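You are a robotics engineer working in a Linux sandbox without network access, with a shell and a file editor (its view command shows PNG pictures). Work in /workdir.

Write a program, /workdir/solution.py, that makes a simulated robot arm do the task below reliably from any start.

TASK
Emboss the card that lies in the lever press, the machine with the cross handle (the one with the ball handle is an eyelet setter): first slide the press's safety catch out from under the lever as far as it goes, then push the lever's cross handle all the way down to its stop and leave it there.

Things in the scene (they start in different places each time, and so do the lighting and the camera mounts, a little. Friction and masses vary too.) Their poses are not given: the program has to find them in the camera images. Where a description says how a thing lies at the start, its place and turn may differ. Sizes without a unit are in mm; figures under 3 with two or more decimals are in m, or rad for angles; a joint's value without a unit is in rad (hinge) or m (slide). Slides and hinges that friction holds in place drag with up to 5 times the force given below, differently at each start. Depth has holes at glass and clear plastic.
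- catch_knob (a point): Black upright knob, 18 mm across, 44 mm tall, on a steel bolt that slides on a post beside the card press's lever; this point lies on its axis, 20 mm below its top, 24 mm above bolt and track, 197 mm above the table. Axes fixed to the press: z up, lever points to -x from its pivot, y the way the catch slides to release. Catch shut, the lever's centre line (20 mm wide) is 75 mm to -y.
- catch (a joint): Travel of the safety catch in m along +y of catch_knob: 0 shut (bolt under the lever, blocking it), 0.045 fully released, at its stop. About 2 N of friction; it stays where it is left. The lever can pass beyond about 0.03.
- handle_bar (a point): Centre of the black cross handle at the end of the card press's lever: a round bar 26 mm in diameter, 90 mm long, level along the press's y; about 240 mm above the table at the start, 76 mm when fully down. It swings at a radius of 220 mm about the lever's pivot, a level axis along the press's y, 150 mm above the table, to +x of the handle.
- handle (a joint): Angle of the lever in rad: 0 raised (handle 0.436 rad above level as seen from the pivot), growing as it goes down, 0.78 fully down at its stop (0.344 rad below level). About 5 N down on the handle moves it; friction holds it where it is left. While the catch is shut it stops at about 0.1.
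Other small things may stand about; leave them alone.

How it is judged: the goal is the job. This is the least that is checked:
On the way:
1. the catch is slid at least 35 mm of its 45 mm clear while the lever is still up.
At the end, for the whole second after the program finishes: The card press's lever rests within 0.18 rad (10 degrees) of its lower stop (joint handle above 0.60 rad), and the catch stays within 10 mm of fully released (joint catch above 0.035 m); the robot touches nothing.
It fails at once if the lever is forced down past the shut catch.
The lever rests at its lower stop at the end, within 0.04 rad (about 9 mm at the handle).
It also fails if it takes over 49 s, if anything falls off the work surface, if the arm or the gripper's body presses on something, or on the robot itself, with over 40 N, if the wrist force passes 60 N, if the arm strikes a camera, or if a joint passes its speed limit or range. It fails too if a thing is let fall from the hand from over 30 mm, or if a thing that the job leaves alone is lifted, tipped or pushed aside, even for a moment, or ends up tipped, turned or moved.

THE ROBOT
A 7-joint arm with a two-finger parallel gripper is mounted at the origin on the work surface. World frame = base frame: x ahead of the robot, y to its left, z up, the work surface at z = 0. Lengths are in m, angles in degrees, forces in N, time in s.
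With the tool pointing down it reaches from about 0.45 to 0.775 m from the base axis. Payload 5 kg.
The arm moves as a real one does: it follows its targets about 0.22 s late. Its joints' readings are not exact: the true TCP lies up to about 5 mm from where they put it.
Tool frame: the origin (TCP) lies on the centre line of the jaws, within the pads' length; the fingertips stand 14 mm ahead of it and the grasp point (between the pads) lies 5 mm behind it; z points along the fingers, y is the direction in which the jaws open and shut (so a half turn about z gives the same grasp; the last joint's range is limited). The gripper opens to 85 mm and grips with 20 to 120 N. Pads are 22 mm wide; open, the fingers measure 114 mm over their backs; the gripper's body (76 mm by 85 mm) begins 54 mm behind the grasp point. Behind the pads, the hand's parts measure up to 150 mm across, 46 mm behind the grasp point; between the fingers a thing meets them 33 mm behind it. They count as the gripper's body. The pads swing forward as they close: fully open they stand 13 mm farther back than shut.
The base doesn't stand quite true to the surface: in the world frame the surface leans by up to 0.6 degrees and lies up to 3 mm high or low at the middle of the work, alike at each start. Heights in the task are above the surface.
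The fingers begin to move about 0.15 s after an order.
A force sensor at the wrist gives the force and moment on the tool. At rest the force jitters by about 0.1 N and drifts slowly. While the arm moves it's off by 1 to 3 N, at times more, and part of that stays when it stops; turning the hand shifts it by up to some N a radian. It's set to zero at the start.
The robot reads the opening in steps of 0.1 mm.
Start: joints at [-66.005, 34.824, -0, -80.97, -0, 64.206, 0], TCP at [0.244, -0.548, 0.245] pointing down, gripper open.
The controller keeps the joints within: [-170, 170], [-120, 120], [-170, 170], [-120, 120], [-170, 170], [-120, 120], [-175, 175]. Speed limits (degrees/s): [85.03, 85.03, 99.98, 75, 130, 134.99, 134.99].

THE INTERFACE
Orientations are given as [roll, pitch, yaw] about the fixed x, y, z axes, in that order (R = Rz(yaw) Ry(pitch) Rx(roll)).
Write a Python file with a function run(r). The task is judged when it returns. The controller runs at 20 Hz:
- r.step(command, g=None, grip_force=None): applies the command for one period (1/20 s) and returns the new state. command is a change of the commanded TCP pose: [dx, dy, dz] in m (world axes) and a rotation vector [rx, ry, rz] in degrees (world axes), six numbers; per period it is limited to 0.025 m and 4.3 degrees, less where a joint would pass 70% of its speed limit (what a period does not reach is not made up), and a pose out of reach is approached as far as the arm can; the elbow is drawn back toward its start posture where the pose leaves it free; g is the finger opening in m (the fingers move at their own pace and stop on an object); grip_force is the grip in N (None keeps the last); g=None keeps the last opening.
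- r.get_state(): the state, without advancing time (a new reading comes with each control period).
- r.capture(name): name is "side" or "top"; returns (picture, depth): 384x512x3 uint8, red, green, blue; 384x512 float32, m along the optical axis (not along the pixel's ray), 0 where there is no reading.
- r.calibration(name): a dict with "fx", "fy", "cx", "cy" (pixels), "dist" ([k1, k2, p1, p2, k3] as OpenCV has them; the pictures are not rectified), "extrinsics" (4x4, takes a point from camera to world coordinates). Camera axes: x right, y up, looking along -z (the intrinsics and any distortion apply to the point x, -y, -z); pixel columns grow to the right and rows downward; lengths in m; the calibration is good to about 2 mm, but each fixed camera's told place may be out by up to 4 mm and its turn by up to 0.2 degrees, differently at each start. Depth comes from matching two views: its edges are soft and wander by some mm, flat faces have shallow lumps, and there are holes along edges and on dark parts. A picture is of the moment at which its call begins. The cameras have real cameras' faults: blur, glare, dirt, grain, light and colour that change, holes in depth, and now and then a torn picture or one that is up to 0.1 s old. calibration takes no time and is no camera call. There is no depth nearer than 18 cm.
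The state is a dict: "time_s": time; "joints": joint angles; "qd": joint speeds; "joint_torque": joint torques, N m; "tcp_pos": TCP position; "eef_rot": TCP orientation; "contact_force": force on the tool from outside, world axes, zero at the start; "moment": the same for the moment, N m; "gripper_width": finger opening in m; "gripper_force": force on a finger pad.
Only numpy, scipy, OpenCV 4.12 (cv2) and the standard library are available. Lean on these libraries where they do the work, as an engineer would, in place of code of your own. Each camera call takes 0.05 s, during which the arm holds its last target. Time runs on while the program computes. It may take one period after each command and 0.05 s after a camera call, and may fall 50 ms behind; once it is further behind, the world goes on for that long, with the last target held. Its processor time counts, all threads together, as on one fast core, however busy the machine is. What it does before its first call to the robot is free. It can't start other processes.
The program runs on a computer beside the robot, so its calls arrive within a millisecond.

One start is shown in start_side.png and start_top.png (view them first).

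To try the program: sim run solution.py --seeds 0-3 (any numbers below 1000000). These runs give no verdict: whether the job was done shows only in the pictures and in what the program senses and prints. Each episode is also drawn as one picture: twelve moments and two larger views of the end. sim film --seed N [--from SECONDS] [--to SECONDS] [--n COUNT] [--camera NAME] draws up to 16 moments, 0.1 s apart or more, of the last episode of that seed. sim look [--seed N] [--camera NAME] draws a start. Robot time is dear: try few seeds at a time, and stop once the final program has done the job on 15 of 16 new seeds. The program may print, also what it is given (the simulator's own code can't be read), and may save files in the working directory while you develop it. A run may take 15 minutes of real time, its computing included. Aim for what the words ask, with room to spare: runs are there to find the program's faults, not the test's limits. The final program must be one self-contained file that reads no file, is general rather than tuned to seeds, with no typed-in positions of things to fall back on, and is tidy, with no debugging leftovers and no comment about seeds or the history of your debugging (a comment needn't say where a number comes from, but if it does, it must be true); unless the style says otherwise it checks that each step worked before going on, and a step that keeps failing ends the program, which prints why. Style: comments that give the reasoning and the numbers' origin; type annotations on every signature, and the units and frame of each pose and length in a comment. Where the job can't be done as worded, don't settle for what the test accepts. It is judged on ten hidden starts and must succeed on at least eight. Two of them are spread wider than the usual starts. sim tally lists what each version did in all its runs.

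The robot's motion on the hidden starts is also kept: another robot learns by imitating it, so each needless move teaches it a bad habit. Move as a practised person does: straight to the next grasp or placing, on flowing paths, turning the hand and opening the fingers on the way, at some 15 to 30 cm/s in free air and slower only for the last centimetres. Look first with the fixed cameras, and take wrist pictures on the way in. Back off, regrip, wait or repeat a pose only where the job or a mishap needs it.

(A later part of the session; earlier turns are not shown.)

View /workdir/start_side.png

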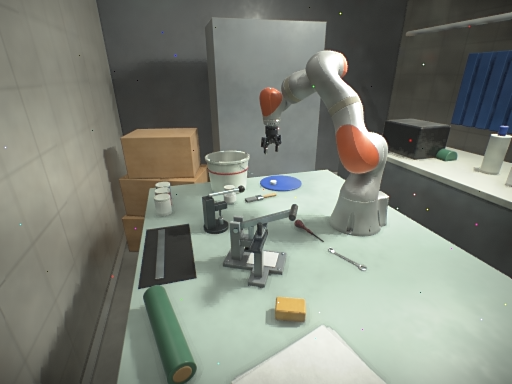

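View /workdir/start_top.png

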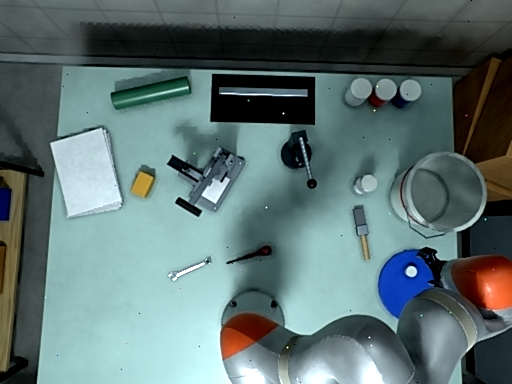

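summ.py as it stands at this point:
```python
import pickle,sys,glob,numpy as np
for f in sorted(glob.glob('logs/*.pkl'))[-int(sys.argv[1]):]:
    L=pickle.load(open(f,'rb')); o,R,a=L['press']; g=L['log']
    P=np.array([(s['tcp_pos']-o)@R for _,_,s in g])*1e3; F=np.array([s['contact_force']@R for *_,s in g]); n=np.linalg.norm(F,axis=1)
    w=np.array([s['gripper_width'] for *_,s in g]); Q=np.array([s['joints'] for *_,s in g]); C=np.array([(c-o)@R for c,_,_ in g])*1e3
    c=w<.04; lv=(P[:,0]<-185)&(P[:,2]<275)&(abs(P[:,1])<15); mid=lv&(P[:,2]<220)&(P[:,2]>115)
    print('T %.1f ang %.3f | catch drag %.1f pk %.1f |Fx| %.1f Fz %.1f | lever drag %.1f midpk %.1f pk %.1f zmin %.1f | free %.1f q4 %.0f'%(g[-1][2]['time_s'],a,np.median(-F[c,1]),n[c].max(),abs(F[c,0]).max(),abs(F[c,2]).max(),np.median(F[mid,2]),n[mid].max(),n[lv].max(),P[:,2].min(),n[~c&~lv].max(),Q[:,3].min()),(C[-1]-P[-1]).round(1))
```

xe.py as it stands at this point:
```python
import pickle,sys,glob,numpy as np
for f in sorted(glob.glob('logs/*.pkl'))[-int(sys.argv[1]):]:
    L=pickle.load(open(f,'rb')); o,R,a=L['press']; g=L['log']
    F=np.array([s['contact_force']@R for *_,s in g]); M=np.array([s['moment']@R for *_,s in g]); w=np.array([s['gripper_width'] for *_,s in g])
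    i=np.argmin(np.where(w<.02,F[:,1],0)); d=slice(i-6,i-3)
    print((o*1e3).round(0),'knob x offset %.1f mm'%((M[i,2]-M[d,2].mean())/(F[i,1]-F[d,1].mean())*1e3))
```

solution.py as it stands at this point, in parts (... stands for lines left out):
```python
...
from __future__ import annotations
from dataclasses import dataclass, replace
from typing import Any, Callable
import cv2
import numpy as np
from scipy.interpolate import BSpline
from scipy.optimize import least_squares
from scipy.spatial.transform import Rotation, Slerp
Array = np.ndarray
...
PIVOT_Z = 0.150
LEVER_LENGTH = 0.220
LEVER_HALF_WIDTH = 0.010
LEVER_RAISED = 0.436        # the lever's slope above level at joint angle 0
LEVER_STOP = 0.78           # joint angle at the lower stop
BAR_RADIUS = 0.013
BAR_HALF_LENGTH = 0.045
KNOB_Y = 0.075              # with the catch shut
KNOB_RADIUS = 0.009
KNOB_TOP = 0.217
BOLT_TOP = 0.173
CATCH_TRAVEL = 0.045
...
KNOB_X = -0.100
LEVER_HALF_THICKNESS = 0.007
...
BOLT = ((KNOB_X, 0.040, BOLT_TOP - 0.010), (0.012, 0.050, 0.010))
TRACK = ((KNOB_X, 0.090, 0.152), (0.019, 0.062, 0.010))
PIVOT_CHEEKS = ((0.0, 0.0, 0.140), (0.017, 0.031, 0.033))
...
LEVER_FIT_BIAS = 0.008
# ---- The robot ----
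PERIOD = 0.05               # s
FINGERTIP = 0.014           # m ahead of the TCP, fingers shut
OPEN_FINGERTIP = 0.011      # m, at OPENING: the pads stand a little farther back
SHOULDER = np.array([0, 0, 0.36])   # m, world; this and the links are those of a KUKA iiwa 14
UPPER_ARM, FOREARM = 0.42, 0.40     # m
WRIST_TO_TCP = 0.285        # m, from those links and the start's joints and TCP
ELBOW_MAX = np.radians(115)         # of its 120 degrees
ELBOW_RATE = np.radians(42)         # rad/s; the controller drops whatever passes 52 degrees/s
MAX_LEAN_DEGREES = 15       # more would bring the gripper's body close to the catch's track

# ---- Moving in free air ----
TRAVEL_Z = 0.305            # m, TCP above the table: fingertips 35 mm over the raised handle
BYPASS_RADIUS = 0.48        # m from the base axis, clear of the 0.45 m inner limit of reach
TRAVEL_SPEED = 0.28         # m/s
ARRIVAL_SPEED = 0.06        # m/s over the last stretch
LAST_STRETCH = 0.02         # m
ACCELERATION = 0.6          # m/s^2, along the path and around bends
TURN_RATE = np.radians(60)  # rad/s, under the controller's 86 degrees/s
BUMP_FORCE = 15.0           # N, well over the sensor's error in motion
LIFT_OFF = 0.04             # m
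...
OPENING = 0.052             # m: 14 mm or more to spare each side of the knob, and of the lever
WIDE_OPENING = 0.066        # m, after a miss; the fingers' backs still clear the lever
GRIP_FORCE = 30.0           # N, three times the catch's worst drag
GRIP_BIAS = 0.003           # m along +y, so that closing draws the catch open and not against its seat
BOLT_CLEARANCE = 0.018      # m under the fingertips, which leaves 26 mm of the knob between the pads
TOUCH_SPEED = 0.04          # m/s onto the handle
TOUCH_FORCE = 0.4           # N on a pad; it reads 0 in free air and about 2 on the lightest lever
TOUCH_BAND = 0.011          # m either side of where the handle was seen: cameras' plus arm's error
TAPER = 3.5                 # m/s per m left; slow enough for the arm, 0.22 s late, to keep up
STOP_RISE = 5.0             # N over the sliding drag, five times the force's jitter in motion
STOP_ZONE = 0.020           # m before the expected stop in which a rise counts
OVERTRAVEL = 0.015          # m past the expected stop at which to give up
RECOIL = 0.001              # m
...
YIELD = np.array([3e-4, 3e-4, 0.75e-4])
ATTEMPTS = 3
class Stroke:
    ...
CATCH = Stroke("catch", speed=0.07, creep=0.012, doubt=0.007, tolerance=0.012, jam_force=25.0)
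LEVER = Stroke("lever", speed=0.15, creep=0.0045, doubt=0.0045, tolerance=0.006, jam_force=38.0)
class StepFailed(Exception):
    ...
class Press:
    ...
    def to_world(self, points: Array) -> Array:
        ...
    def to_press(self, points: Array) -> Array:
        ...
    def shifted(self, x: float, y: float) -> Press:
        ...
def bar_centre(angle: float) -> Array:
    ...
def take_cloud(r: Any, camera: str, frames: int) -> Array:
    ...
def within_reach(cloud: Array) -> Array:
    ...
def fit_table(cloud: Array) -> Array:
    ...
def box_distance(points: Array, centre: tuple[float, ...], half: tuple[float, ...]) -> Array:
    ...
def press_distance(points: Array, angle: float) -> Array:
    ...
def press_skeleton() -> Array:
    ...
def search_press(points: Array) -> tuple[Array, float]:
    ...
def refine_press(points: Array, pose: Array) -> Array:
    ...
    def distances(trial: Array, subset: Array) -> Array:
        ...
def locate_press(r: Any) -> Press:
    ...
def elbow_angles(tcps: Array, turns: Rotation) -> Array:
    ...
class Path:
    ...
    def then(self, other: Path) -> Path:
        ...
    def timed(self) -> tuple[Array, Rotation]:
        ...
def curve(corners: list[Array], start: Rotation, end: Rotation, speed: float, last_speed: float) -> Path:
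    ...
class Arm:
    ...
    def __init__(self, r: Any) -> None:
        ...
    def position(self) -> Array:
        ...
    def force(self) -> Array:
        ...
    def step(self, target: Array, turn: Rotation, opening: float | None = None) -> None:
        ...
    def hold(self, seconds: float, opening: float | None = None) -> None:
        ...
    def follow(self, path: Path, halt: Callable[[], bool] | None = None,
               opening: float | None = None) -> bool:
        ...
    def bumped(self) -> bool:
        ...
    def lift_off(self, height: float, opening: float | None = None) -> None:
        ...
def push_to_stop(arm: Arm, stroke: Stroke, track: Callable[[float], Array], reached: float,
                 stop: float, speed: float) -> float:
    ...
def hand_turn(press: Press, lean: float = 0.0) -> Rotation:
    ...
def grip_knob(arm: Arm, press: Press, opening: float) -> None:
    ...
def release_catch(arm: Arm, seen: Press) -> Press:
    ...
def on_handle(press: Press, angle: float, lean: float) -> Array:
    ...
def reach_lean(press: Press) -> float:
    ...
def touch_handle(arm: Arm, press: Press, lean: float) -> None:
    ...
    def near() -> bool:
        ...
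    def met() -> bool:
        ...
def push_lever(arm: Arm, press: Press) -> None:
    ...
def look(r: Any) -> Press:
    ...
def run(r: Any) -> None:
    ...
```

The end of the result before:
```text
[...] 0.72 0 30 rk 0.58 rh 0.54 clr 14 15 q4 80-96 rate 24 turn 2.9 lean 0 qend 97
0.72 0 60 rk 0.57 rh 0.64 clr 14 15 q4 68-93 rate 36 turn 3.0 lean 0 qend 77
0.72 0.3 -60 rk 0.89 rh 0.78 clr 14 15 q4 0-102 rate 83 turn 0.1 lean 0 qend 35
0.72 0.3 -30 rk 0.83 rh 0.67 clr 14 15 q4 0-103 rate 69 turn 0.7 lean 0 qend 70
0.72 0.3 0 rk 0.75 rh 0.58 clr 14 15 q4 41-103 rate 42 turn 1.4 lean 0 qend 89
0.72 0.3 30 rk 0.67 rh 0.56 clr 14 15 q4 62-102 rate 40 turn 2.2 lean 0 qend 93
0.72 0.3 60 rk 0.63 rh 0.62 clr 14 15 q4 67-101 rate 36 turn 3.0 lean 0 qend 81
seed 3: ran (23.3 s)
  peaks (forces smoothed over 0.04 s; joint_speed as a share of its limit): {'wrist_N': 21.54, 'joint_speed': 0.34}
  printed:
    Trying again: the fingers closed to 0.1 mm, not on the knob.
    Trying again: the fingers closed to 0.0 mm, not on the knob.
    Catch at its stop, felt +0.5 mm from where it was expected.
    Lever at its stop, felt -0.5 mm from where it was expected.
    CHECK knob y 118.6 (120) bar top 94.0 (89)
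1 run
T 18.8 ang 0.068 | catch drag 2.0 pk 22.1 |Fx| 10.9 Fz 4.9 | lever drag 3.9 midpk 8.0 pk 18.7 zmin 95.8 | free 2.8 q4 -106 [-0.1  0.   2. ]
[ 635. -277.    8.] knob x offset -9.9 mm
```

```bash
cd /workdir; sed 's/ELBOW_MAX = np.radians(115)/ELBOW_MAX = np.radians(90)/' dev.py > dev_lean.py; sim run dev_lean.py --seeds 10 | grep -v drawn; python summ.py 1; python xe.py 1; cat solution.py; awk 'length>110' solution.py
```

```text
seed 10: ran (16.35 s)
  peaks (forces smoothed over 0.04 s; joint_speed as a share of its limit): {'wrist_N': 23.29, 'joint_speed': 0.37}
  printed:
    Catch at its stop, felt -2.2 mm from where it was expected.
    Lever at its stop, felt +0.3 mm from where it was expected.
    CHECK knob y 119.4 (120) bar top 89.6 (89)
1 run
T 11.8 ang 0.059 | catch drag 9.2 pk 24.5 |Fx| 7.4 Fz 14.3 | lever drag 3.5 midpk 7.3 pk 13.5 zmin 100.3 | free 2.0 q4 -105 [ 0.4 -0.   1.9]
[624. 118.   2.] knob x offset 1.9 mm
"""Emboss the card in the lever press: slide the safety catch out, then push the lever down.

The fixed cameras give the press's pose to some mm; the two stops are then found by touch.
The jaws keep one turn throughout, opening along the press's y: that way a pad's face drives the
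catch's knob, and afterwards the two fingertips land on the cross handle either side of the lever.

Units: m, rad, N and s, except where a name or comment says degrees.
Frames:
  world  the robot's base frame.
  press  origin on the table below the lever's pivot, z up, the lever pointing to -x, +y the way
         the catch slides to release.
  tool   origin at the TCP, z along the fingers, y the direction in which the jaws open.
"""
from __future__ import annotations

from dataclasses import dataclass, replace
from typing import Any, Callable

import cv2
import numpy as np
from scipy.interpolate import BSpline
from scipy.optimize import least_squares
from scipy.spatial.transform import Rotation, Slerp

Array = np.ndarray

# ---- The press (m and rad, press frame), from the task's description ----
PIVOT_Z = 0.150
LEVER_LENGTH = 0.220
LEVER_HALF_WIDTH = 0.010
LEVER_RAISED = 0.436        # the lever's slope above level at joint angle 0
LEVER_STOP = 0.78           # joint angle at the lower stop
BAR_RADIUS = 0.013
BAR_HALF_LENGTH = 0.045
KNOB_Y = 0.075              # with the catch shut
KNOB_RADIUS = 0.009
KNOB_TOP = 0.217
BOLT_TOP = 0.173
CATCH_TRAVEL = 0.045
# Not in the description: read off depth pictures of the press, merged in the press frame.
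KNOB_X = -0.100
LEVER_HALF_THICKNESS = 0.007
# Boxes as (centre, half sizes).
BOLT = ((KNOB_X, 0.040, BOLT_TOP - 0.010), (0.012, 0.050, 0.010))
TRACK = ((KNOB_X, 0.090, 0.152), (0.019, 0.062, 0.010))
PIVOT_CHEEKS = ((0.0, 0.0, 0.140), (0.017, 0.031, 0.033))
# The fit has the lever this much (rad) too high, going by the travel measured from touch to stop.
LEVER_FIT_BIAS = 0.008

# ---- The robot ----
PERIOD = 0.05               # s
FINGERTIP = 0.014           # m ahead of the TCP, fingers shut
OPEN_FINGERTIP = 0.011      # m, at OPENING: the pads stand a little farther back
SHOULDER = np.array([0, 0, 0.36])   # m, world; this and the links are those of a KUKA iiwa 14
UPPER_ARM, FOREARM = 0.42, 0.40     # m
WRIST_TO_TCP = 0.285        # m, from those links and the start's joints and TCP
ELBOW_MAX = np.radians(115)         # of its 120 degrees
ELBOW_RATE = np.radians(42)         # rad/s; the controller drops whatever passes 52 degrees/s
MAX_LEAN_DEGREES = 15       # more would bring the gripper's body close to the catch's track

# ---- Moving in free air ----
TRAVEL_Z = 0.305            # m, TCP above the table: fingertips 35 mm over the raised handle
BYPASS_RADIUS = 0.48        # m from the base axis, clear of the 0.45 m inner limit of reach
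TRAVEL_SPEED = 0.28         # m/s
ARRIVAL_SPEED = 0.06        # m/s over the last stretch
LAST_STRETCH = 0.02         # m
ACCELERATION = 0.6          # m/s^2, along the path and around bends
TURN_RATE = np.radians(60)  # rad/s, under the controller's 86 degrees/s
BUMP_FORCE = 15.0           # N, well over the sensor's error in motion
LIFT_OFF = 0.04             # m

# ---- Working the press ----
OPENING = 0.052             # m: 14 mm or more to spare each side of the knob, and of the lever
WIDE_OPENING = 0.066        # m, after a miss; the fingers' backs still clear the lever
GRIP_FORCE = 30.0           # N, three times the catch's worst drag
GRIP_BIAS = 0.003           # m along +y, so that closing draws the catch open and not against its seat
BOLT_CLEARANCE = 0.018      # m under the fingertips, which leaves 26 mm of the knob between the pads
TOUCH_SPEED = 0.04          # m/s onto the handle
TOUCH_FORCE = 0.4           # N on a pad; it reads 0 in free air and about 2 on the lightest lever
TOUCH_BAND = 0.011          # m either side of where the handle was seen: cameras' plus arm's error
TAPER = 3.5                 # m/s per m left; slow enough for the arm, 0.22 s late, to keep up
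STOP_RISE = 5.0             # N over the sliding drag, five times the force's jitter in motion
STOP_ZONE = 0.020           # m before the expected stop in which a rise counts
OVERTRAVEL = 0.015          # m past the expected stop at which to give up
RECOIL = 0.001              # m
# m/s per N along world x, y, z: settles in 0.3 s on the measured 10 N/mm level and 40 N/mm upright.
YIELD = np.array([3e-4, 3e-4, 0.75e-4])
ATTEMPTS = 3


@dataclass(frozen=True)
class Stroke:
    """How a part is driven to its stop."""
    name: str
    speed: float            # m/s on the way
    creep: float            # m/s into the stop
    doubt: float            # m by which the stop may come early; crept all the way
    tolerance: float        # m short of the expected stop at which a rise is taken for it
    jam_force: float        # N, more than the part's worst drag


# The force goes on rising for about two periods after a stop is met. Measured, the catch's stop
# gives 10 N/mm and the lever's 40 N/mm, so these creeps add some 12 N and 20 N to the drag, which is
# at worst 10 N and 25 N: safely under the wrist's 60 N.
CATCH = Stroke("catch", speed=0.07, creep=0.012, doubt=0.007, tolerance=0.012, jam_force=25.0)
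LEVER = Stroke("lever", speed=0.15, creep=0.0045, doubt=0.0045, tolerance=0.006, jam_force=38.0)


class StepFailed(Exception):
    """A step of the job did not work; the message says why."""


# ------------------------------------------------------------------------------ perception

@dataclass(frozen=True)
class Press:
    """Pose of the press frame in the world."""
    origin: Array           # m, world
    turn: Rotation          # press axes to world axes
    lever_angle: float      # rad, as first seen; the lever may have sagged toward the catch

    def to_world(self, points: Array) -> Array:
        """Points in m, press frame, to m, world."""
        return self.turn.apply(points) + self.origin

    def to_press(self, points: Array) -> Array:
        """Points in m, world, to m, press frame."""
        return self.turn.apply(points - self.origin, inverse=True)

    def shifted(self, x: float, y: float) -> Press:
        """The same press, moved by x and y (m) along its own axes."""
        return replace(self, origin=self.to_world(np.array([x, y, 0.0])))


def bar_centre(angle: float) -> Array:
    """Centre of the cross handle (m, press frame) at a lever joint angle (rad)."""
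    slope = LEVER_RAISED - angle
    return np.array([-LEVER_LENGTH * np.cos(slope), 0.0, PIVOT_Z + LEVER_LENGTH * np.sin(slope)])


def take_cloud(r: Any, camera: str, frames: int) -> Array:
    """Points (n x 3; m, world) from the per-pixel median of an odd number of depth pictures.

    The median outvotes a torn picture, and holes, which move between pictures, are left out of it.
    """
    stack = np.sort([r.capture(camera)[1] for _ in range(frames)], axis=0)
    readings = np.count_nonzero(stack > 0, axis=0)
    rows, cols = np.nonzero(readings)
    middle = frames - (readings[rows, cols] + 1) / 2     # holes (0) sort to the front
    depth = (stack[np.floor(middle).astype(int), rows, cols]
             + stack[np.ceil(middle).astype(int), rows, cols]) / 2
    cal = r.calibration(camera)
    matrix = np.array([[cal["fx"], 0, cal["cx"]], [0, cal["fy"], cal["cy"]], [0, 0, 1]])
    pixels = np.column_stack([cols, rows]).astype(np.float32)[:, None]
    rays = cv2.undistortPoints(pixels, matrix, np.asarray(cal["dist"], float))[:, 0]
    in_camera = np.column_stack([rays[:, 0] * depth, -rays[:, 1] * depth, -depth])
    extrinsics = np.asarray(cal["extrinsics"])
    return in_camera @ extrinsics[:3, :3].T + extrinsics[:3, 3]


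def within_reach(cloud: Array) -> Array:
    """The points (m, world) ahead of the robot's base and no more than a press beyond its reach."""
    radius = np.hypot(cloud[:, 0], cloud[:, 1])
    return cloud[(cloud[:, 0] > 0.15) & (radius > 0.25) & (radius < 0.95)]


def fit_table(cloud: Array) -> Array:
    """Coefficients (a, b, c) of the table's plane z = a x + b y + c (m, world) in a cloud."""
    points = cloud[::5]
    design = np.column_stack([points[:, :2], np.ones(len(points))])
    plane = np.zeros(3)
    for band in (0.025, 0.010, 0.006, 0.005):   # m; narrowing down to twice the depth's noise
        near = np.abs(design @ plane - points[:, 2]) < band
        if np.count_nonzero(near) < 200:
            raise StepFailed("the table is not to be seen in the depth picture")
        plane = np.linalg.lstsq(design[near], points[near, 2], rcond=None)[0]
    return plane


def box_distance(points: Array, centre: tuple[float, ...], half: tuple[float, ...]) -> Array:
    """Distance (m) from points to a solid axis-aligned box, all in m in one frame."""
    return np.linalg.norm(np.maximum(np.abs(points - centre) - half, 0), axis=1)


def press_distance(points: Array, angle: float) -> Array:
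    """Distance (m) from points (m, press frame) to the press's upper parts; angle: the lever's, rad.

    It is 0 inside a part. Soft depth edges sink points into narrow parts, and a fit that drew
    these to the nearest face would slide sideways.
    """
    x, y, z = points.T
    slope = LEVER_RAISED - angle
    along = -x * np.cos(slope) + (z - PIVOT_Z) * np.sin(slope)
    across = x * np.sin(slope) + (z - PIVOT_Z) * np.cos(slope)
    lever = box_distance(np.column_stack([along, y, across]), (LEVER_LENGTH / 2, 0, 0),
                         (LEVER_LENGTH / 2, LEVER_HALF_WIDTH, LEVER_HALF_THICKNESS))
    bar = np.maximum(np.hypot(along - LEVER_LENGTH, across) - BAR_RADIUS, np.abs(y) - BAR_HALF_LENGTH)
    knob = np.maximum(np.hypot(x - KNOB_X, y - KNOB_Y) - KNOB_RADIUS,
                      np.maximum(z - KNOB_TOP, BOLT_TOP - z))
    boxes = [box_distance(points, *box) for box in (BOLT, TRACK, PIVOT_CHEEKS)]
    return np.maximum(np.min([lever, bar, knob, *boxes], axis=0), 0)


def press_skeleton() -> Array:
    """Points (m, press frame) along the top of cross handle, lever and catch track.

    The eyelet setter has a lever too, but neither of the two cross members.
    """
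    bar_top = bar_centre(0.0) + (0, 0, BAR_RADIUS / 2)      # soft depth edges flatten the round bar
    bar = np.linspace(bar_top - (0, 0.038, 0), bar_top + (0, 0.038, 0), 12)
    lever = np.linspace((0, 0, PIVOT_Z + LEVER_HALF_THICKNESS), bar_top, 16)
    track = np.linspace((KNOB_X, 0.025, BOLT_TOP), (KNOB_X, 0.145, BOLT_TOP - 0.012), 12)
    return np.vstack([bar, lever, track])


def search_press(points: Array) -> tuple[Array, float]:
    """Rough pose (x, y in m, yaw in rad; world) of the press, and the share of it that was seen.

    points: x, y in m, world, and height above the table in m. Each place as high as the cross
    handle is tried as its centre, with every turn, against a height map.
    """
    cell, margin = 0.005, 0.3       # m; a cell is a little over a pixel, the margin holds a press
    corner = points[:, :2].min(axis=0) - margin
    cells = np.rint((points[:, :2] - corner) / cell).astype(int)
    heights = np.zeros(cells.max(axis=0) + int(margin / cell) + 1, np.float32)
    np.maximum.at(heights, tuple(cells.T), points[:, 2])
    bar = bar_centre(0.0)
    centres = np.argwhere(np.abs(heights - bar[2]) < 0.02)
    if not len(centres):
        raise StepFailed("nothing on the table is as high as the press's handle")
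    heights = cv2.dilate(heights, np.ones((2, 2), np.uint8))     # fills single empty cells
    skeleton = press_skeleton() - (bar[0], 0, 0)
    best_share, best_pose = -1.0, np.zeros(3)
    for yaw in np.radians(np.arange(-180, 180, 4)):
        turn = Rotation.from_euler("z", yaw)
        probes = centres[:, None] + np.rint(turn.apply(skeleton)[:, :2] / cell).astype(int)
        shares = (np.abs(heights[probes[..., 0], probes[..., 1]] - skeleton[:, 2]) < 0.02).mean(axis=1)
        if shares.max() > best_share:
            best_share = float(shares.max())
            pivot = corner + centres[shares.argmax()] * cell - turn.apply(bar)[:2]
            best_pose = np.append(pivot, yaw)
    return best_pose, best_share


def refine_press(points: Array, pose: Array) -> Array:
    """Fit the press to points. Both are as in search_press; the lever's angle (rad) is appended."""
    def distances(trial: Array, subset: Array) -> Array:
        x, y, yaw, angle = trial
        return press_distance(Rotation.from_euler("z", -yaw).apply(subset - (x, y, 0)), angle)

    fit = np.append(pose, 0.0)
    # Points smeared down an edge by the depth's softness would pull the fit, hence the
    # narrowing gate (m) and the robust loss.
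    for gate in (0.020, 0.008):
        near = points[distances(fit, points) < gate]
        fit = least_squares(distances, fit, args=(near,), loss="soft_l1", f_scale=0.003,
                            x_scale=(0.01, 0.01, 0.1, 0.1), ftol=1e-5).x
    return fit


def locate_press(r: Any) -> Press:
    """Find the press with the fixed cameras."""
    top = within_reach(take_cloud(r, "top", 3))
    side = within_reach(take_cloud(r, "side", 1))
    top_table = fit_table(top)
    # Heights above the table as this same camera sees it are free of its mounting error.
    top[:, 2] -= top[:, :2] @ top_table[:2] + top_table[2]
    upper = top[(top[:, 2] > 0.145) & (top[:, 2] < 0.28)]      # from the track to the handle
    if not len(upper):
        raise StepFailed("nothing on the table is as high as the press")
    pose, share = search_press(upper)
    if share < 0.65:        # the press scores over 0.9, other things under 0.5
        raise StepFailed(f"no press in sight: the best match shows {share:.0%} of its outline")
    x, y, yaw, angle = refine_press(upper, pose)
    # The two cameras' errors are independent, so their mean gives the better table.
    a, b, c = (top_table + fit_table(side)) / 2
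    turn = Rotation.from_rotvec([b, -a, 0]) * Rotation.from_euler("z", yaw)
    # The fit rests on parts about as high as the knob; the origin lies below them along the normal.
    origin = np.array([x, y, a * x + b * y + c + KNOB_TOP]) - turn.apply([0, 0, KNOB_TOP])
    return Press(origin, turn, angle + LEVER_FIT_BIAS)


# ------------------------------------------------------------------------------ motion

def elbow_angles(tcps: Array, turns: Rotation) -> Array:
    """The elbow's bend (rad) at TCP positions (n x 3; m, world) and turns (tool to world)."""
    span = np.linalg.norm(tcps - turns.apply([0, 0, WRIST_TO_TCP]) - SHOULDER, axis=1)
    return np.arccos(np.clip((span ** 2 - UPPER_ARM ** 2 - FOREARM ** 2) / (2 * UPPER_ARM * FOREARM), -1, 1))


@dataclass(frozen=True)
class Path:
    """A finely sampled TCP path."""
    points: Array           # n x 3; m, world
    turns: Rotation         # n; tool axes to world axes
    speeds: Array           # n; the most m/s allowed at each point

    def then(self, other: Path) -> Path:
        """This path, run on without a halt into one that begins at its end."""
        return Path(np.vstack([self.points, other.points[1:]]),
                    Rotation.concatenate([self.turns, other.turns[1:]]),
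                    np.append(self.speeds, other.speeds[1:]))

    def timed(self) -> tuple[Array, Rotation]:
        """The TCP's position (m, world) and turn for each control period, from rest to rest."""
        steps = np.diff(self.points, axis=0)
        lengths = np.maximum(np.linalg.norm(steps, axis=1), 1e-7)
        bend = np.linalg.norm(np.diff(steps / lengths[:, None], axis=0), axis=1) / lengths[1:]   # 1/m
        twist = (self.turns[1:] * self.turns[:-1].inv()).magnitude() / lengths                   # rad/m
        # The elbow is the slowest joint, and has the most to do when the arm is nearly straight.
        flex = np.abs(np.diff(elbow_angles(self.points, self.turns))) / lengths                  # rad/m
        speeds = self.speeds.copy()
        speeds[1:-1] = np.minimum(speeds[1:-1], np.sqrt(ACCELERATION / np.maximum(bend, 1e-6)))
        speeds[1:] = np.minimum(speeds[1:], TURN_RATE / np.maximum(twist, 1e-6))
        speeds[1:] = np.minimum(speeds[1:], ELBOW_RATE / np.maximum(flex, 1e-6))
        speeds[[0, -1]] = 0
        # v^2 may change by 2 a s over a distance s: once forward to speed up, once back to brake.
        gain = 2 * ACCELERATION * np.append(0, np.cumsum(lengths))
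        squared = np.minimum(np.minimum.accumulate(speeds ** 2 - gain) + gain,
                             np.minimum.accumulate((speeds ** 2 + gain)[::-1])[::-1] - gain)
        speeds = np.sqrt(np.maximum(squared, 1e-8))
        times = np.append(0, np.cumsum(2 * lengths / (speeds[1:] + speeds[:-1])))
        ticks = np.minimum(np.arange(PERIOD, times[-1] + PERIOD, PERIOD), times[-1])
        positions = np.column_stack([np.interp(ticks, times, axis) for axis in self.points.T])
        return positions, Slerp(times, self.turns)(ticks)


def curve(corners: list[Array], start: Rotation, end: Rotation, speed: float, last_speed: float) -> Path:
    """A smooth path from the first corner to the last (m, world), rounding those between.

    The hand turns on the way and has done so with a tenth of the length to go. Speeds are in m/s;
    last_speed holds over the final LAST_STRETCH.
    """
    degree = min(3, len(corners) - 1)
    knots = np.concatenate([np.zeros(degree), np.linspace(0, 1, len(corners) - degree + 1), np.ones(degree)])
    points = BSpline(knots, np.array(corners), degree)(np.linspace(0, 1, 300))
    run = np.append(0, np.cumsum(np.linalg.norm(np.diff(points, axis=0), axis=1)))
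    share = np.clip(run / max(0.9 * run[-1], 1e-6), 0, 1)
    turns = Slerp([0, 1], Rotation.concatenate([start, end]))(share ** 2 * (3 - 2 * share))
    return Path(points, turns, np.where(run[-1] - run < LAST_STRETCH, last_speed, speed))


class Arm:
    """Keeps the commanded TCP pose, which the robot's interface only takes changes of."""

    def __init__(self, r: Any) -> None:
        self.robot = r
        self.state = r.get_state()
        self.target = self.position                                                   # m, world
        self.turn = Rotation.from_euler("xyz", self.state["eef_rot"], degrees=True)   # tool to world

    @property
    def position(self) -> Array:
        """The measured TCP (m, world)."""
        return np.array(self.state["tcp_pos"], float)

    @property
    def force(self) -> Array:
        """The force on the tool from outside (N, world)."""
        return np.array(self.state["contact_force"], float)

    def step(self, target: Array, turn: Rotation, opening: float | None = None) -> None:
        """Command a TCP pose (m, world; tool to world) and a finger opening (m) for one period."""
        change = np.append(target - self.target, (turn * self.turn.inv()).as_rotvec(degrees=True))
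        self.state = self.robot.step(change, opening, GRIP_FORCE)
        self.target, self.turn = target, turn

    def hold(self, seconds: float, opening: float | None = None) -> None:
        """Keep the commanded pose, with a finger opening in m."""
        for _ in range(round(seconds / PERIOD)):
            self.step(self.target, self.turn, opening)

    def follow(self, path: Path, halt: Callable[[], bool] | None = None,
               opening: float | None = None) -> bool:
        """Run along a path, with a finger opening in m; returns whether halt() cut it short."""
        for target, turn in zip(*path.timed()):
            self.step(target, turn, opening)
            if halt is not None and halt():
                return True
        return False

    def bumped(self) -> bool:
        """Whether the hand presses on something."""
        return bool(np.linalg.norm(self.force) > BUMP_FORCE)

    def lift_off(self, height: float, opening: float | None = None) -> None:
        """Draw the hand back along its fingers by height (m), with a finger opening in m."""
        start = self.position       # not the target, which may run ahead into what was met
        end = start - self.turn.apply([0, 0, height])
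        self.follow(curve([start, end], self.turn, self.turn, TRAVEL_SPEED, TRAVEL_SPEED), opening=opening)


def push_to_stop(arm: Arm, stroke: Stroke, track: Callable[[float], Array], reached: float,
                 stop: float, speed: float) -> float:
    """Drive a part until its stop is felt; returns by how much (m) that came early.

    track maps the part's travel (m) to a TCP position (m, world). Only its changes are used, so the
    hand carries on from wherever it is. reached: the part's travel now (m), stop: that at which
    the stop is expected (m), speed: the hand's at present (m/s).
    """
    ahead = (track(reached + 0.001) - track(reached)) / 0.001
    at = reached + float((arm.target - arm.position) @ ahead)      # the travel the target stands for
    loads: list[float] = []
    top_speed, snags = stroke.speed, 0
    while at < stop + OVERTRAVEL:
        speed = min(speed + ACCELERATION * PERIOD, top_speed,
                    stroke.creep + TAPER * max(stop - stroke.doubt - at, 0))
        advance = track(at + speed * PERIOD) - track(at)
        ahead = advance / np.linalg.norm(advance)
        # Give way to side loads: with the pads' friction a mm of mismatch would add 10 N or more.
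        side_load = arm.force - (arm.force @ ahead) * ahead
        arm.step(arm.target + advance + YIELD * PERIOD * side_load, arm.turn)
        at += speed * PERIOD

        lead = float((arm.target - arm.position) @ ahead)
        short = stop - (at - lead)
        load = float(-arm.force @ ahead)
        # The drag differs at each start, so it is taken from the last second. The upper quartile
        # passes over the moments before the part began to move.
        rising = short < STOP_ZONE and len(loads) > 5 and load > np.percentile(loads[-20:], 75) + STOP_RISE
        loads.append(load)
        if rising or load > stroke.jam_force:
            # The target runs ahead of the arm: take it back, or the arm would press on.
            arm.step(arm.target - (lead + RECOIL) * ahead, arm.turn)
            at -= lead + RECOIL
            if short < stroke.tolerance:
                return short
            snags += 1
            if snags == ATTEMPTS:
                raise StepFailed(f"the {stroke.name} sticks {short * 1000:.0f} mm before its stop")
            top_speed = stroke.creep
            arm.hold(0.2)
    raise StepFailed(f"the {stroke.name}'s stop was not felt where it should be")


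# ------------------------------------------------------------------------------ the job

def hand_turn(press: Press, lean: float = 0.0) -> Rotation:
    """Tool to world, fingers down, jaws along the press's y, wrist leaning to its +x by lean (rad)."""
    # Of the two equal grasps, the one facing away from the base keeps the last joint mid-range.
    facing_away = press.turn.apply([1, 0, 0]) @ press.origin > 0
    down = Rotation.from_euler("xz", [np.pi, 0 if facing_away else np.pi])
    return press.turn * Rotation.from_euler("y", lean) * down


def grip_knob(arm: Arm, press: Press, opening: float) -> None:
    """Come down over the catch's knob with a finger opening in m, and close on it."""
    grip = np.array([KNOB_X, KNOB_Y + GRIP_BIAS, BOLT_TOP + BOLT_CLEARANCE + FINGERTIP])    # m, press
    goal = press.to_world(grip)
    above = press.to_world(np.append(grip[:2], TRAVEL_Z))
    risen = np.append(arm.target[:2], above[2])
    middle = (risen + above) / 2
    middle[:2] *= max(1.0, BYPASS_RADIUS / np.hypot(*middle[:2]))
    # The corners on either side of `above` keep the bend tight: the lever lies 65 mm from the knob.
    corners = [arm.target, risen + 0.15 * (middle - risen), middle, above + 0.15 * (middle - above),
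               above, (above + goal) / 2, goal]
    if arm.follow(curve(corners, arm.turn, hand_turn(press), TRAVEL_SPEED, ARRIVAL_SPEED), arm.bumped, opening):
        raise StepFailed("the hand met something on its way to the knob")
    # The fingers start about as late as the arm arrives, so there is no need to wait for it.
    for _ in range(round(1.5 / PERIOD)):
        arm.hold(PERIOD, 0.0)
        if arm.state["gripper_force"] > 0.8 * GRIP_FORCE:
            break
    width = arm.state["gripper_width"]
    if abs(width - 2 * KNOB_RADIUS) > 0.004:
        raise StepFailed(f"the fingers closed to {width * 1000:.1f} mm, not on the knob")


def release_catch(arm: Arm, seen: Press) -> Press:
    """Slide the catch to its stop and let go; returns the press's pose as corrected by touch."""
    # The jaws centre the knob along y, so a miss is most likely along x: try half a pad to either side.
    for attempt, shift in enumerate((0.0, 0.011, -0.011), start=1):
        press = seen.shifted(shift, 0.0)
        try:
            grip_knob(arm, press, OPENING if attempt == 1 else WIDE_OPENING)
            break
        except StepFailed as miss:
            if attempt == ATTEMPTS:
                raise
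            print(f"Trying again: {miss}.")
            arm.step(arm.position, arm.turn, WIDE_OPENING)
            arm.lift_off(LIFT_OFF)
    outward = press.turn.apply([0, 1, 0])
    early = push_to_stop(arm, CATCH, lambda travel: travel * outward, GRIP_BIAS, CATCH_TRAVEL, 0.0)
    print(f"Catch at its stop, felt {-early * 1000:+.1f} mm from where it was expected.")
    arm.hold(0.1, OPENING)      # by the time the arm rises the pads have let go
    return press.shifted(0.0, -early)


def on_handle(press: Press, angle: float, lean: float) -> Array:
    """The TCP (m, world) with the fingertips on the cross handle; lever angle and hand's lean in rad."""
    # The bar turns with the lever and rolls 10 mm across the fingertips. Moving with it spares
    # the rubbing; the bar is under their middle at half stroke.
    rolled = BAR_RADIUS * (LEVER_STOP / 2 - angle)
    offset = Rotation.from_euler("y", lean).apply([rolled, 0, BAR_RADIUS + OPEN_FINGERTIP])
    return press.to_world(bar_centre(angle) + offset)


def reach_lean(press: Press) -> float:
    """The least lean of the hand (rad) that keeps the elbow in range when the handle is near the base."""
    for lean in np.radians(np.arange(0, MAX_LEAN_DEGREES + 1)):
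        tcps = np.array([on_handle(press, angle, lean) for angle in np.linspace(0, LEVER_STOP, 7)])
        if elbow_angles(tcps, hand_turn(press, lean)).max() <= ELBOW_MAX:
            break
    return float(lean)


def touch_handle(arm: Arm, press: Press, lean: float) -> None:
    """Hop from the knob over to the cross handle, and on along its arc until the fingertips touch it."""
    turn = hand_turn(press, lean)
    angles = press.lever_angle + np.linspace(-TOUCH_BAND, 2 * TOUCH_BAND, 60) / LEVER_LENGTH
    arc = np.array([on_handle(press, angle, lean) for angle in angles])
    landing = Path(arc, Rotation.concatenate([turn] * len(arc)), np.full(len(arc), TOUCH_SPEED))
    # Straight up off the knob first, and into the arc along its tangent.
    risen = press.to_world(np.append(press.to_press(arm.target)[:2], TRAVEL_Z))
    lead_in = arc[0] + 0.03 * (arc[0] - arc[1]) / np.linalg.norm(arc[0] - arc[1])
    hop = curve([arm.target, (arm.target + risen) / 2, risen, lead_in, arc[0]], arm.turn, turn,
                TRAVEL_SPEED, TRAVEL_SPEED)
    handle = on_handle(press, press.lever_angle, lean)

    def near() -> bool:
        return bool(np.linalg.norm(arm.position - handle) < 2 * TOUCH_BAND)

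    def met() -> bool:
        if near():
            return arm.state["gripper_force"] > TOUCH_FORCE or arm.bumped()
        return arm.state["gripper_width"] > OPENING - 0.002 and arm.bumped()    # once off the knob

    if not arm.follow(hop.then(landing), met):
        raise StepFailed("the fingers did not find the cross handle")
    if not near():
        raise StepFailed("the hand met something on its way to the cross handle")


def push_lever(arm: Arm, press: Press) -> None:
    """Push the cross handle down to its stop."""
    lean = reach_lean(press)
    touch_handle(arm, press, lean)
    # Counting the travel from the touch takes the cameras' and the arm's error in height out of it.
    # The touch shows half a period late on average.
    reached = press.lever_angle * LEVER_LENGTH + TOUCH_SPEED * PERIOD / 2
    early = push_to_stop(arm, LEVER, lambda travel: on_handle(press, travel / LEVER_LENGTH, lean),
                         reached, LEVER_STOP * LEVER_LENGTH, TOUCH_SPEED)
    print(f"Lever at its stop, felt {-early * 1000:+.1f} mm from where it was expected.")


def look(r: Any) -> Press:
    """Locate the press, with fresh pictures if need be."""
    for _ in range(ATTEMPTS - 1):
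        try:
            return locate_press(r)
        except StepFailed as miss:
            print(f"Looking again: {miss}.")
    return locate_press(r)


def run(r: Any) -> None:
    """Release the catch, push the lever down and take the hand away."""
    try:
        press = look(r)
    except StepFailed as failure:
        print(f"Stopped: {failure}.")
        return
    arm = Arm(r)
    try:
        push_lever(arm, release_catch(arm, press))
    except StepFailed as failure:
        print(f"Stopped: {failure}.")
        arm.step(arm.position, arm.turn, OPENING)
    arm.lift_off(LIFT_OFF)
    arm.hold(0.2)       # the arm follows 0.22 s late
    if arm.follow(curve(corners, arm.turn, hand_turn(press), TRAVEL_SPEED, ARRIVAL_SPEED), arm.bumped, opening):
```

```bash
cd /workdir; python - <<'E'
s=open('solution.py').read()
def rep(a,b):
    global s
    assert s.count(a)==1,a
    s=s.replace(a,b)
rep("median of an odd number of depth pictures","median of some depth pictures")
rep("as first seen; the lever may have sagged toward the catch","as first seen; the lever may start a little way down")
rep("and about 2 on the lightest lever","and 1 to 2 on the handle")
rep("RECOIL = 0.001              # m","RECOIL = 0.001              # m back from a stop, to take the load off")
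rep("LIFT_OFF = 0.04             # m","LIFT_OFF = 0.04             # m, enough to bring the fingertips above the knob")
rep("ATTEMPTS = 3\n","# m along the press's x for each try at the knob. The jaws take up an error along y, so a miss is\n# most likely along x: half a pad's width to either side.\nGRIP_SHIFTS = (0.0, 0.011, -0.011)\nATTEMPTS = 3                # at seeing the press, and at getting past a snag\n")
rep('''    # The jaws centre the knob along y, so a miss is most likely along x: try half a pad to either side.
    for attempt, shift in enumerate((0.0, 0.011, -0.011), start=1):''','''    for attempt, shift in enumerate(GRIP_SHIFTS, start=1):''')
rep("if attempt == ATTEMPTS:","if attempt == len(GRIP_SHIFTS):")
rep('''    if arm.follow(curve(corners, arm.turn, hand_turn(press), TRAVEL_SPEED, ARRIVAL_SPEED), arm.bumped, opening):
''','''    path = curve(corners, arm.turn, hand_turn(press), TRAVEL_SPEED, ARRIVAL_SPEED)
    if arm.follow(path, arm.bumped, opening):
''')
rep('''    outward = press.turn.apply([0, 1, 0])
    early = push_to_stop(arm, CATCH, lambda travel: travel * outward, GRIP_BIAS, CATCH_TRAVEL, 0.0)
''','''
    def track(travel: float) -> Array:
        return press.to_world(np.array([KNOB_X, KNOB_Y + travel, KNOB_TOP]))

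    early = push_to_stop(arm, CATCH, track, GRIP_BIAS, CATCH_TRAVEL, 0.0)
''')
rep('''    lean = reach_lean(press)
    touch_handle(arm, press, lean)
''','''    lean = reach_lean(press)

    def track(travel: float) -> Array:
        return on_handle(press, travel / LEVER_LENGTH, lean)

    touch_handle(arm, press, lean)
''')
rep('''    early = push_to_stop(arm, LEVER, lambda travel: on_handle(press, travel / LEVER_LENGTH, lean),
                         reached, LEVER_STOP * LEVER_LENGTH, TOUCH_SPEED)
''','''    early = push_to_stop(arm, LEVER, track, reached, LEVER_STOP * LEVER_LENGTH, TOUCH_SPEED)
''')
rep('''    def lift_off(self, height: float, opening: float | None = None) -> None:
        """Draw the hand back along its fingers by height (m), with a finger opening in m."""''','''    def lift_off(self) -> None:
        """Draw the hand back along its fingers."""''')
rep("[0, 0, height])","[0, 0, LIFT_OFF])")
rep("TRAVEL_SPEED, TRAVEL_SPEED), opening=opening)","TRAVEL_SPEED, TRAVEL_SPEED))")
s=s.replace("arm.lift_off(LIFT_OFF)","arm.lift_off()")
open('solution.py','w').write(s)
E
sim run solution.py --seeds 1000-1007
```

```text
seed 1000: ran (13.3 s, 0.05 s of it while the program computed)
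  peaks (forces smoothed over 0.04 s; joint_speed as a share of its limit): {'wrist_N': 21.26, 'joint_speed': 0.34}
  printed:
    Catch at its stop, felt -5.5 mm from where it was expected.
    Lever at its stop, felt +4.2 mm from where it was expected.
seed 1001: ran (13.4 s)
  peaks (forces smoothed over 0.04 s; joint_speed as a share of its limit): {'wrist_N': 19.61, 'joint_speed': 0.47}
  printed:
    Catch at its stop, felt +0.1 mm from where it was expected.
    Lever at its stop, felt +0.8 mm from where it was expected.
seed 1002: ran (12.75 s, 0.05 s of it while the program computed)
  peaks (forces smoothed over 0.04 s; joint_speed as a share of its limit): {'wrist_N': 18.89, 'joint_speed': 0.36}
  printed:
    Catch at its stop, felt +2.4 mm from where it was expected.
    Lever at its stop, felt +1.9 mm from where it was expected.
seed 1003: ran (13.15 s, 0.05 s of it while the program computed)
  peaks (forces smoothed over 0.04 s; joint_speed as a share of its limit): {'wrist_N': 17.34, 'joint_speed': 0.51}
  printed:
    Catch at its stop, felt -3.9 mm from where it was expected.
    Lever at its stop, felt -0.7 mm from where it was expected.
seed 1004: ran (13.56 s, 0.06 s of it while the program computed)
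  peaks (forces smoothed over 0.04 s; joint_speed as a share of its limit): {'wrist_N': 19.63, 'joint_speed': 0.39}
  printed:
    Catch at its stop, felt +1.5 mm from where it was expected.
    Lever at its stop, felt +0.9 mm from where it was expected.
seed 1005: ran (13.65 s, 0.05 s of it while the program computed)
  peaks (forces smoothed over 0.04 s; joint_speed as a share of its limit): {'wrist_N': 20.12, 'joint_speed': 0.53}
  printed:
    Catch at its stop, felt -1.0 mm from where it was expected.
    Lever at its stop, felt +0.4 mm from where it was expected.
seed 1006: ran (12.65 s)
  peaks (forces smoothed over 0.04 s; joint_speed as a share of its limit): {'wrist_N': 19.97, 'joint_speed': 0.28}
  printed:
    Catch at its stop, felt -3.6 mm from where it was expected.
    Lever at its stop, felt +3.8 mm from where it was expected.
seed 1007: ran (12.65 s, 0.05 s of it while the program computed)
  peaks (forces smoothed over 0.04 s; joint_speed as a share of its limit): {'wrist_N': 19.28, 'joint_speed': 0.45}
  printed:
    Catch at its stop, felt -1.3 mm from where it was expected.
    Lever at its stop, felt +1.1 mm from where it was expected.
seed 1000 drawn, picture: /workdir/pics/film_41_1000.png
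seed 1001 drawn, picture: /workdir/pics/film_41_1001.png
seed 1002 drawn, picture: /workdir/pics/film_41_1002.png
seed 1003 drawn, picture: /workdir/pics/film_41_1003.png
seed 1004 drawn, picture: /workdir/pics/film_41_1004.png
seed 1005 drawn, picture: /workdir/pics/film_41_1005.png
seed 1006 drawn, picture: /workdir/pics/film_41_1006.png
seed 1007 drawn, picture: /workdir/pics/film_41_1007.png
8 run
```

```bash
cd /workdir; sim run solution.py --seeds 1008-1015 | grep -v drawn; python - <<'E'
import cv2,glob,numpy as np
ims=[]
for s in range(1000,1016):
    im=cv2.imread(sorted(glob.glob(f'pics/film_*_{s}.png'))[-1])[675:,600:][185:365,150:390]
    im=(255*(im/im.max())**.75).astype(np.uint8); im=cv2.resize(im,(480,360),interpolation=cv2.INTER_CUBIC); cv2.putText(im,str(s),(5,20),0,.7,(0,0,255),2); ims.append(im)
cv2.imwrite('pics/ends.png',np.vstack([np.hstack(ims[i:i+4]) for i in range(0,16,4)]))
E
sim tally
```

View /workdir/pics/ends.png

```text
seed 1008: ran (12.15 s)
  peaks (forces smoothed over 0.04 s; joint_speed as a share of its limit): {'wrist_N': 21.28, 'joint_speed': 0.3}
  printed:
    Catch at its stop, felt -4.5 mm from where it was expected.
    Lever at its stop, felt +0.6 mm from where it was expected.
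seed 1009: ran (13.91 s, 0.06 s of it while the program computed)
  peaks (forces smoothed over 0.04 s; joint_speed as a share of its limit): {'wrist_N': 16.31, 'joint_speed': 0.55}
  printed:
    Catch at its stop, felt +0.3 mm from where it was expected.
    Lever at its stop, felt +1.3 mm from where it was expected.
seed 1010: ran (11.5 s, 0.05 s of it while the program computed)
  peaks (forces smoothed over 0.04 s; joint_speed as a share of its limit): {'wrist_N': 23.51, 'joint_speed': 0.28}
  printed:
    Catch at its stop, felt -4.3 mm from where it was expected.
    Lever at its stop, felt -0.9 mm from where it was expected.
seed 1011: ran (12.6 s)
  peaks (forces smoothed over 0.04 s; joint_speed as a share of its limit): {'wrist_N': 23.33, 'joint_speed': 0.49}
  printed:
    Catch at its stop, felt -4.3 mm from where it was expected.
    Lever at its stop, felt +1.4 mm from where it was expected.
seed 1012: ran (14.02 s, 0.07 s of it while the program computed)
  peaks (forces smoothed over 0.04 s; joint_speed as a share of its limit): {'wrist_N': 18.6, 'joint_speed': 0.52}
  printed:
    Catch at its stop, felt -0.2 mm from where it was expected.
    Lever at its stop, felt +0.9 mm from where it was expected.
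seed 1013: ran (13.7 s, 0.05 s of it while the program computed)
  peaks (forces smoothed over 0.04 s; joint_speed as a share of its limit): {'wrist_N': 19.03, 'joint_speed': 0.55}
  printed:
    Catch at its stop, felt -1.9 mm from where it was expected.
    Lever at its stop, felt +0.9 mm from where it was expected.
seed 1014: ran (12.5 s, 0.05 s of it while the program computed)
  peaks (forces smoothed over 0.04 s; joint_speed as a share of its limit): {'wrist_N': 19.85, 'joint_speed': 0.28}
  printed:
    Catch at its stop, felt -1.2 mm from where it was expected.
    Lever at its stop, felt +1.9 mm from where it was expected.
seed 1015: ran (13.3 s, 0.05 s of it while the program computed)
  peaks (forces smoothed over 0.04 s; joint_speed as a share of its limit): {'wrist_N': 16.92, 'joint_speed': 0.53}
  printed:
    Catch at its stop, felt -4.2 mm from where it was expected.
    Lever at its stop, felt +4.2 mm from where it was expected.
8 run
version 1, grab.py: 2 runs, on seeds 0-1; peak wrist force 0 N, highest fall 0 mm, largest shift of a thing to be left alone 0 mm
version 2, grab.py: 16 runs, on seeds 0-15; peak wrist force 0 N, highest fall 0 mm, largest shift of a thing to be left alone 0 mm
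version 3, dev.py: 1 runs, on seeds 10; peak wrist force 60 N, highest fall 0 mm, largest shift of a thing to be left alone 0 mm
version 4, dev.py: 1 runs, on seeds 10; peak wrist force 28 N, highest fall 0 mm, largest shift of a thing to be left alone 0 mm
version 5, dev.py: 6 runs, on seeds 0-5; peak wrist force 32 N, highest fall 0 mm, largest shift of a thing to be left alone 0 mm
version 6, dev.py: 5 runs, on seeds 2,6-9; peak wrist force 23 N, highest fall 0 mm, largest shift of a thing to be left alone 0 mm
version 7, dev_err.py: 1 runs, on seeds 3; peak wrist force 22 N, highest fall 0 mm, largest shift of a thing to be left alone 0 mm
version 8, dev_lean.py: 1 runs, on seeds 10; peak wrist force 23 N, highest fall 0 mm, largest shift of a thing to be left alone 0 mm
version 9, solution.py as it stands: 16 runs, on seeds 1000-1015; peak wrist force 24 N, highest fall 0 mm, largest shift of a thing to be left alone 0 mm
```

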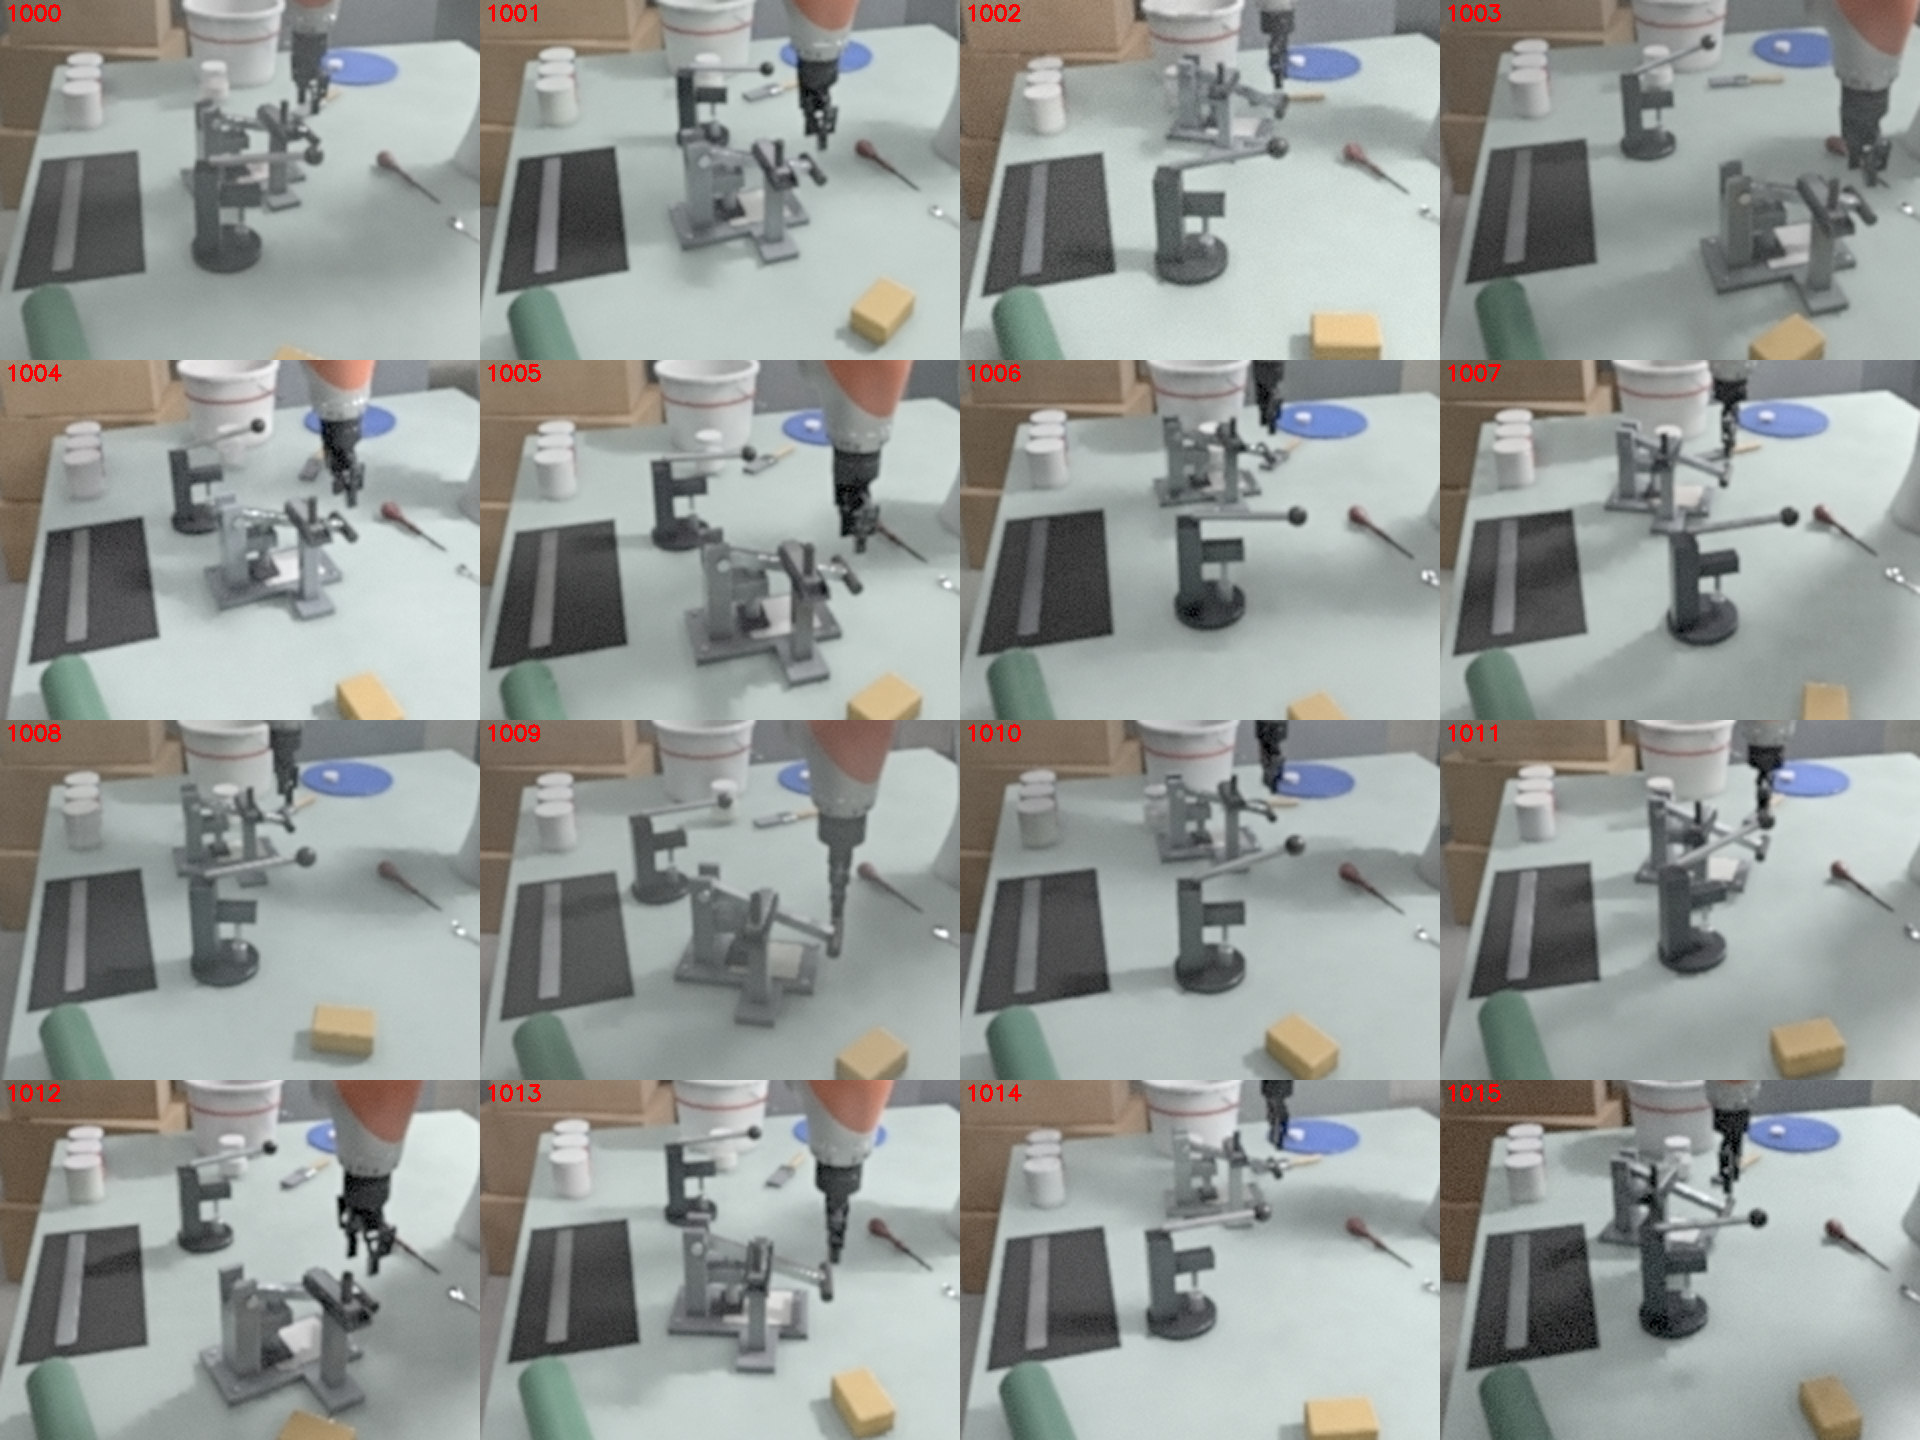

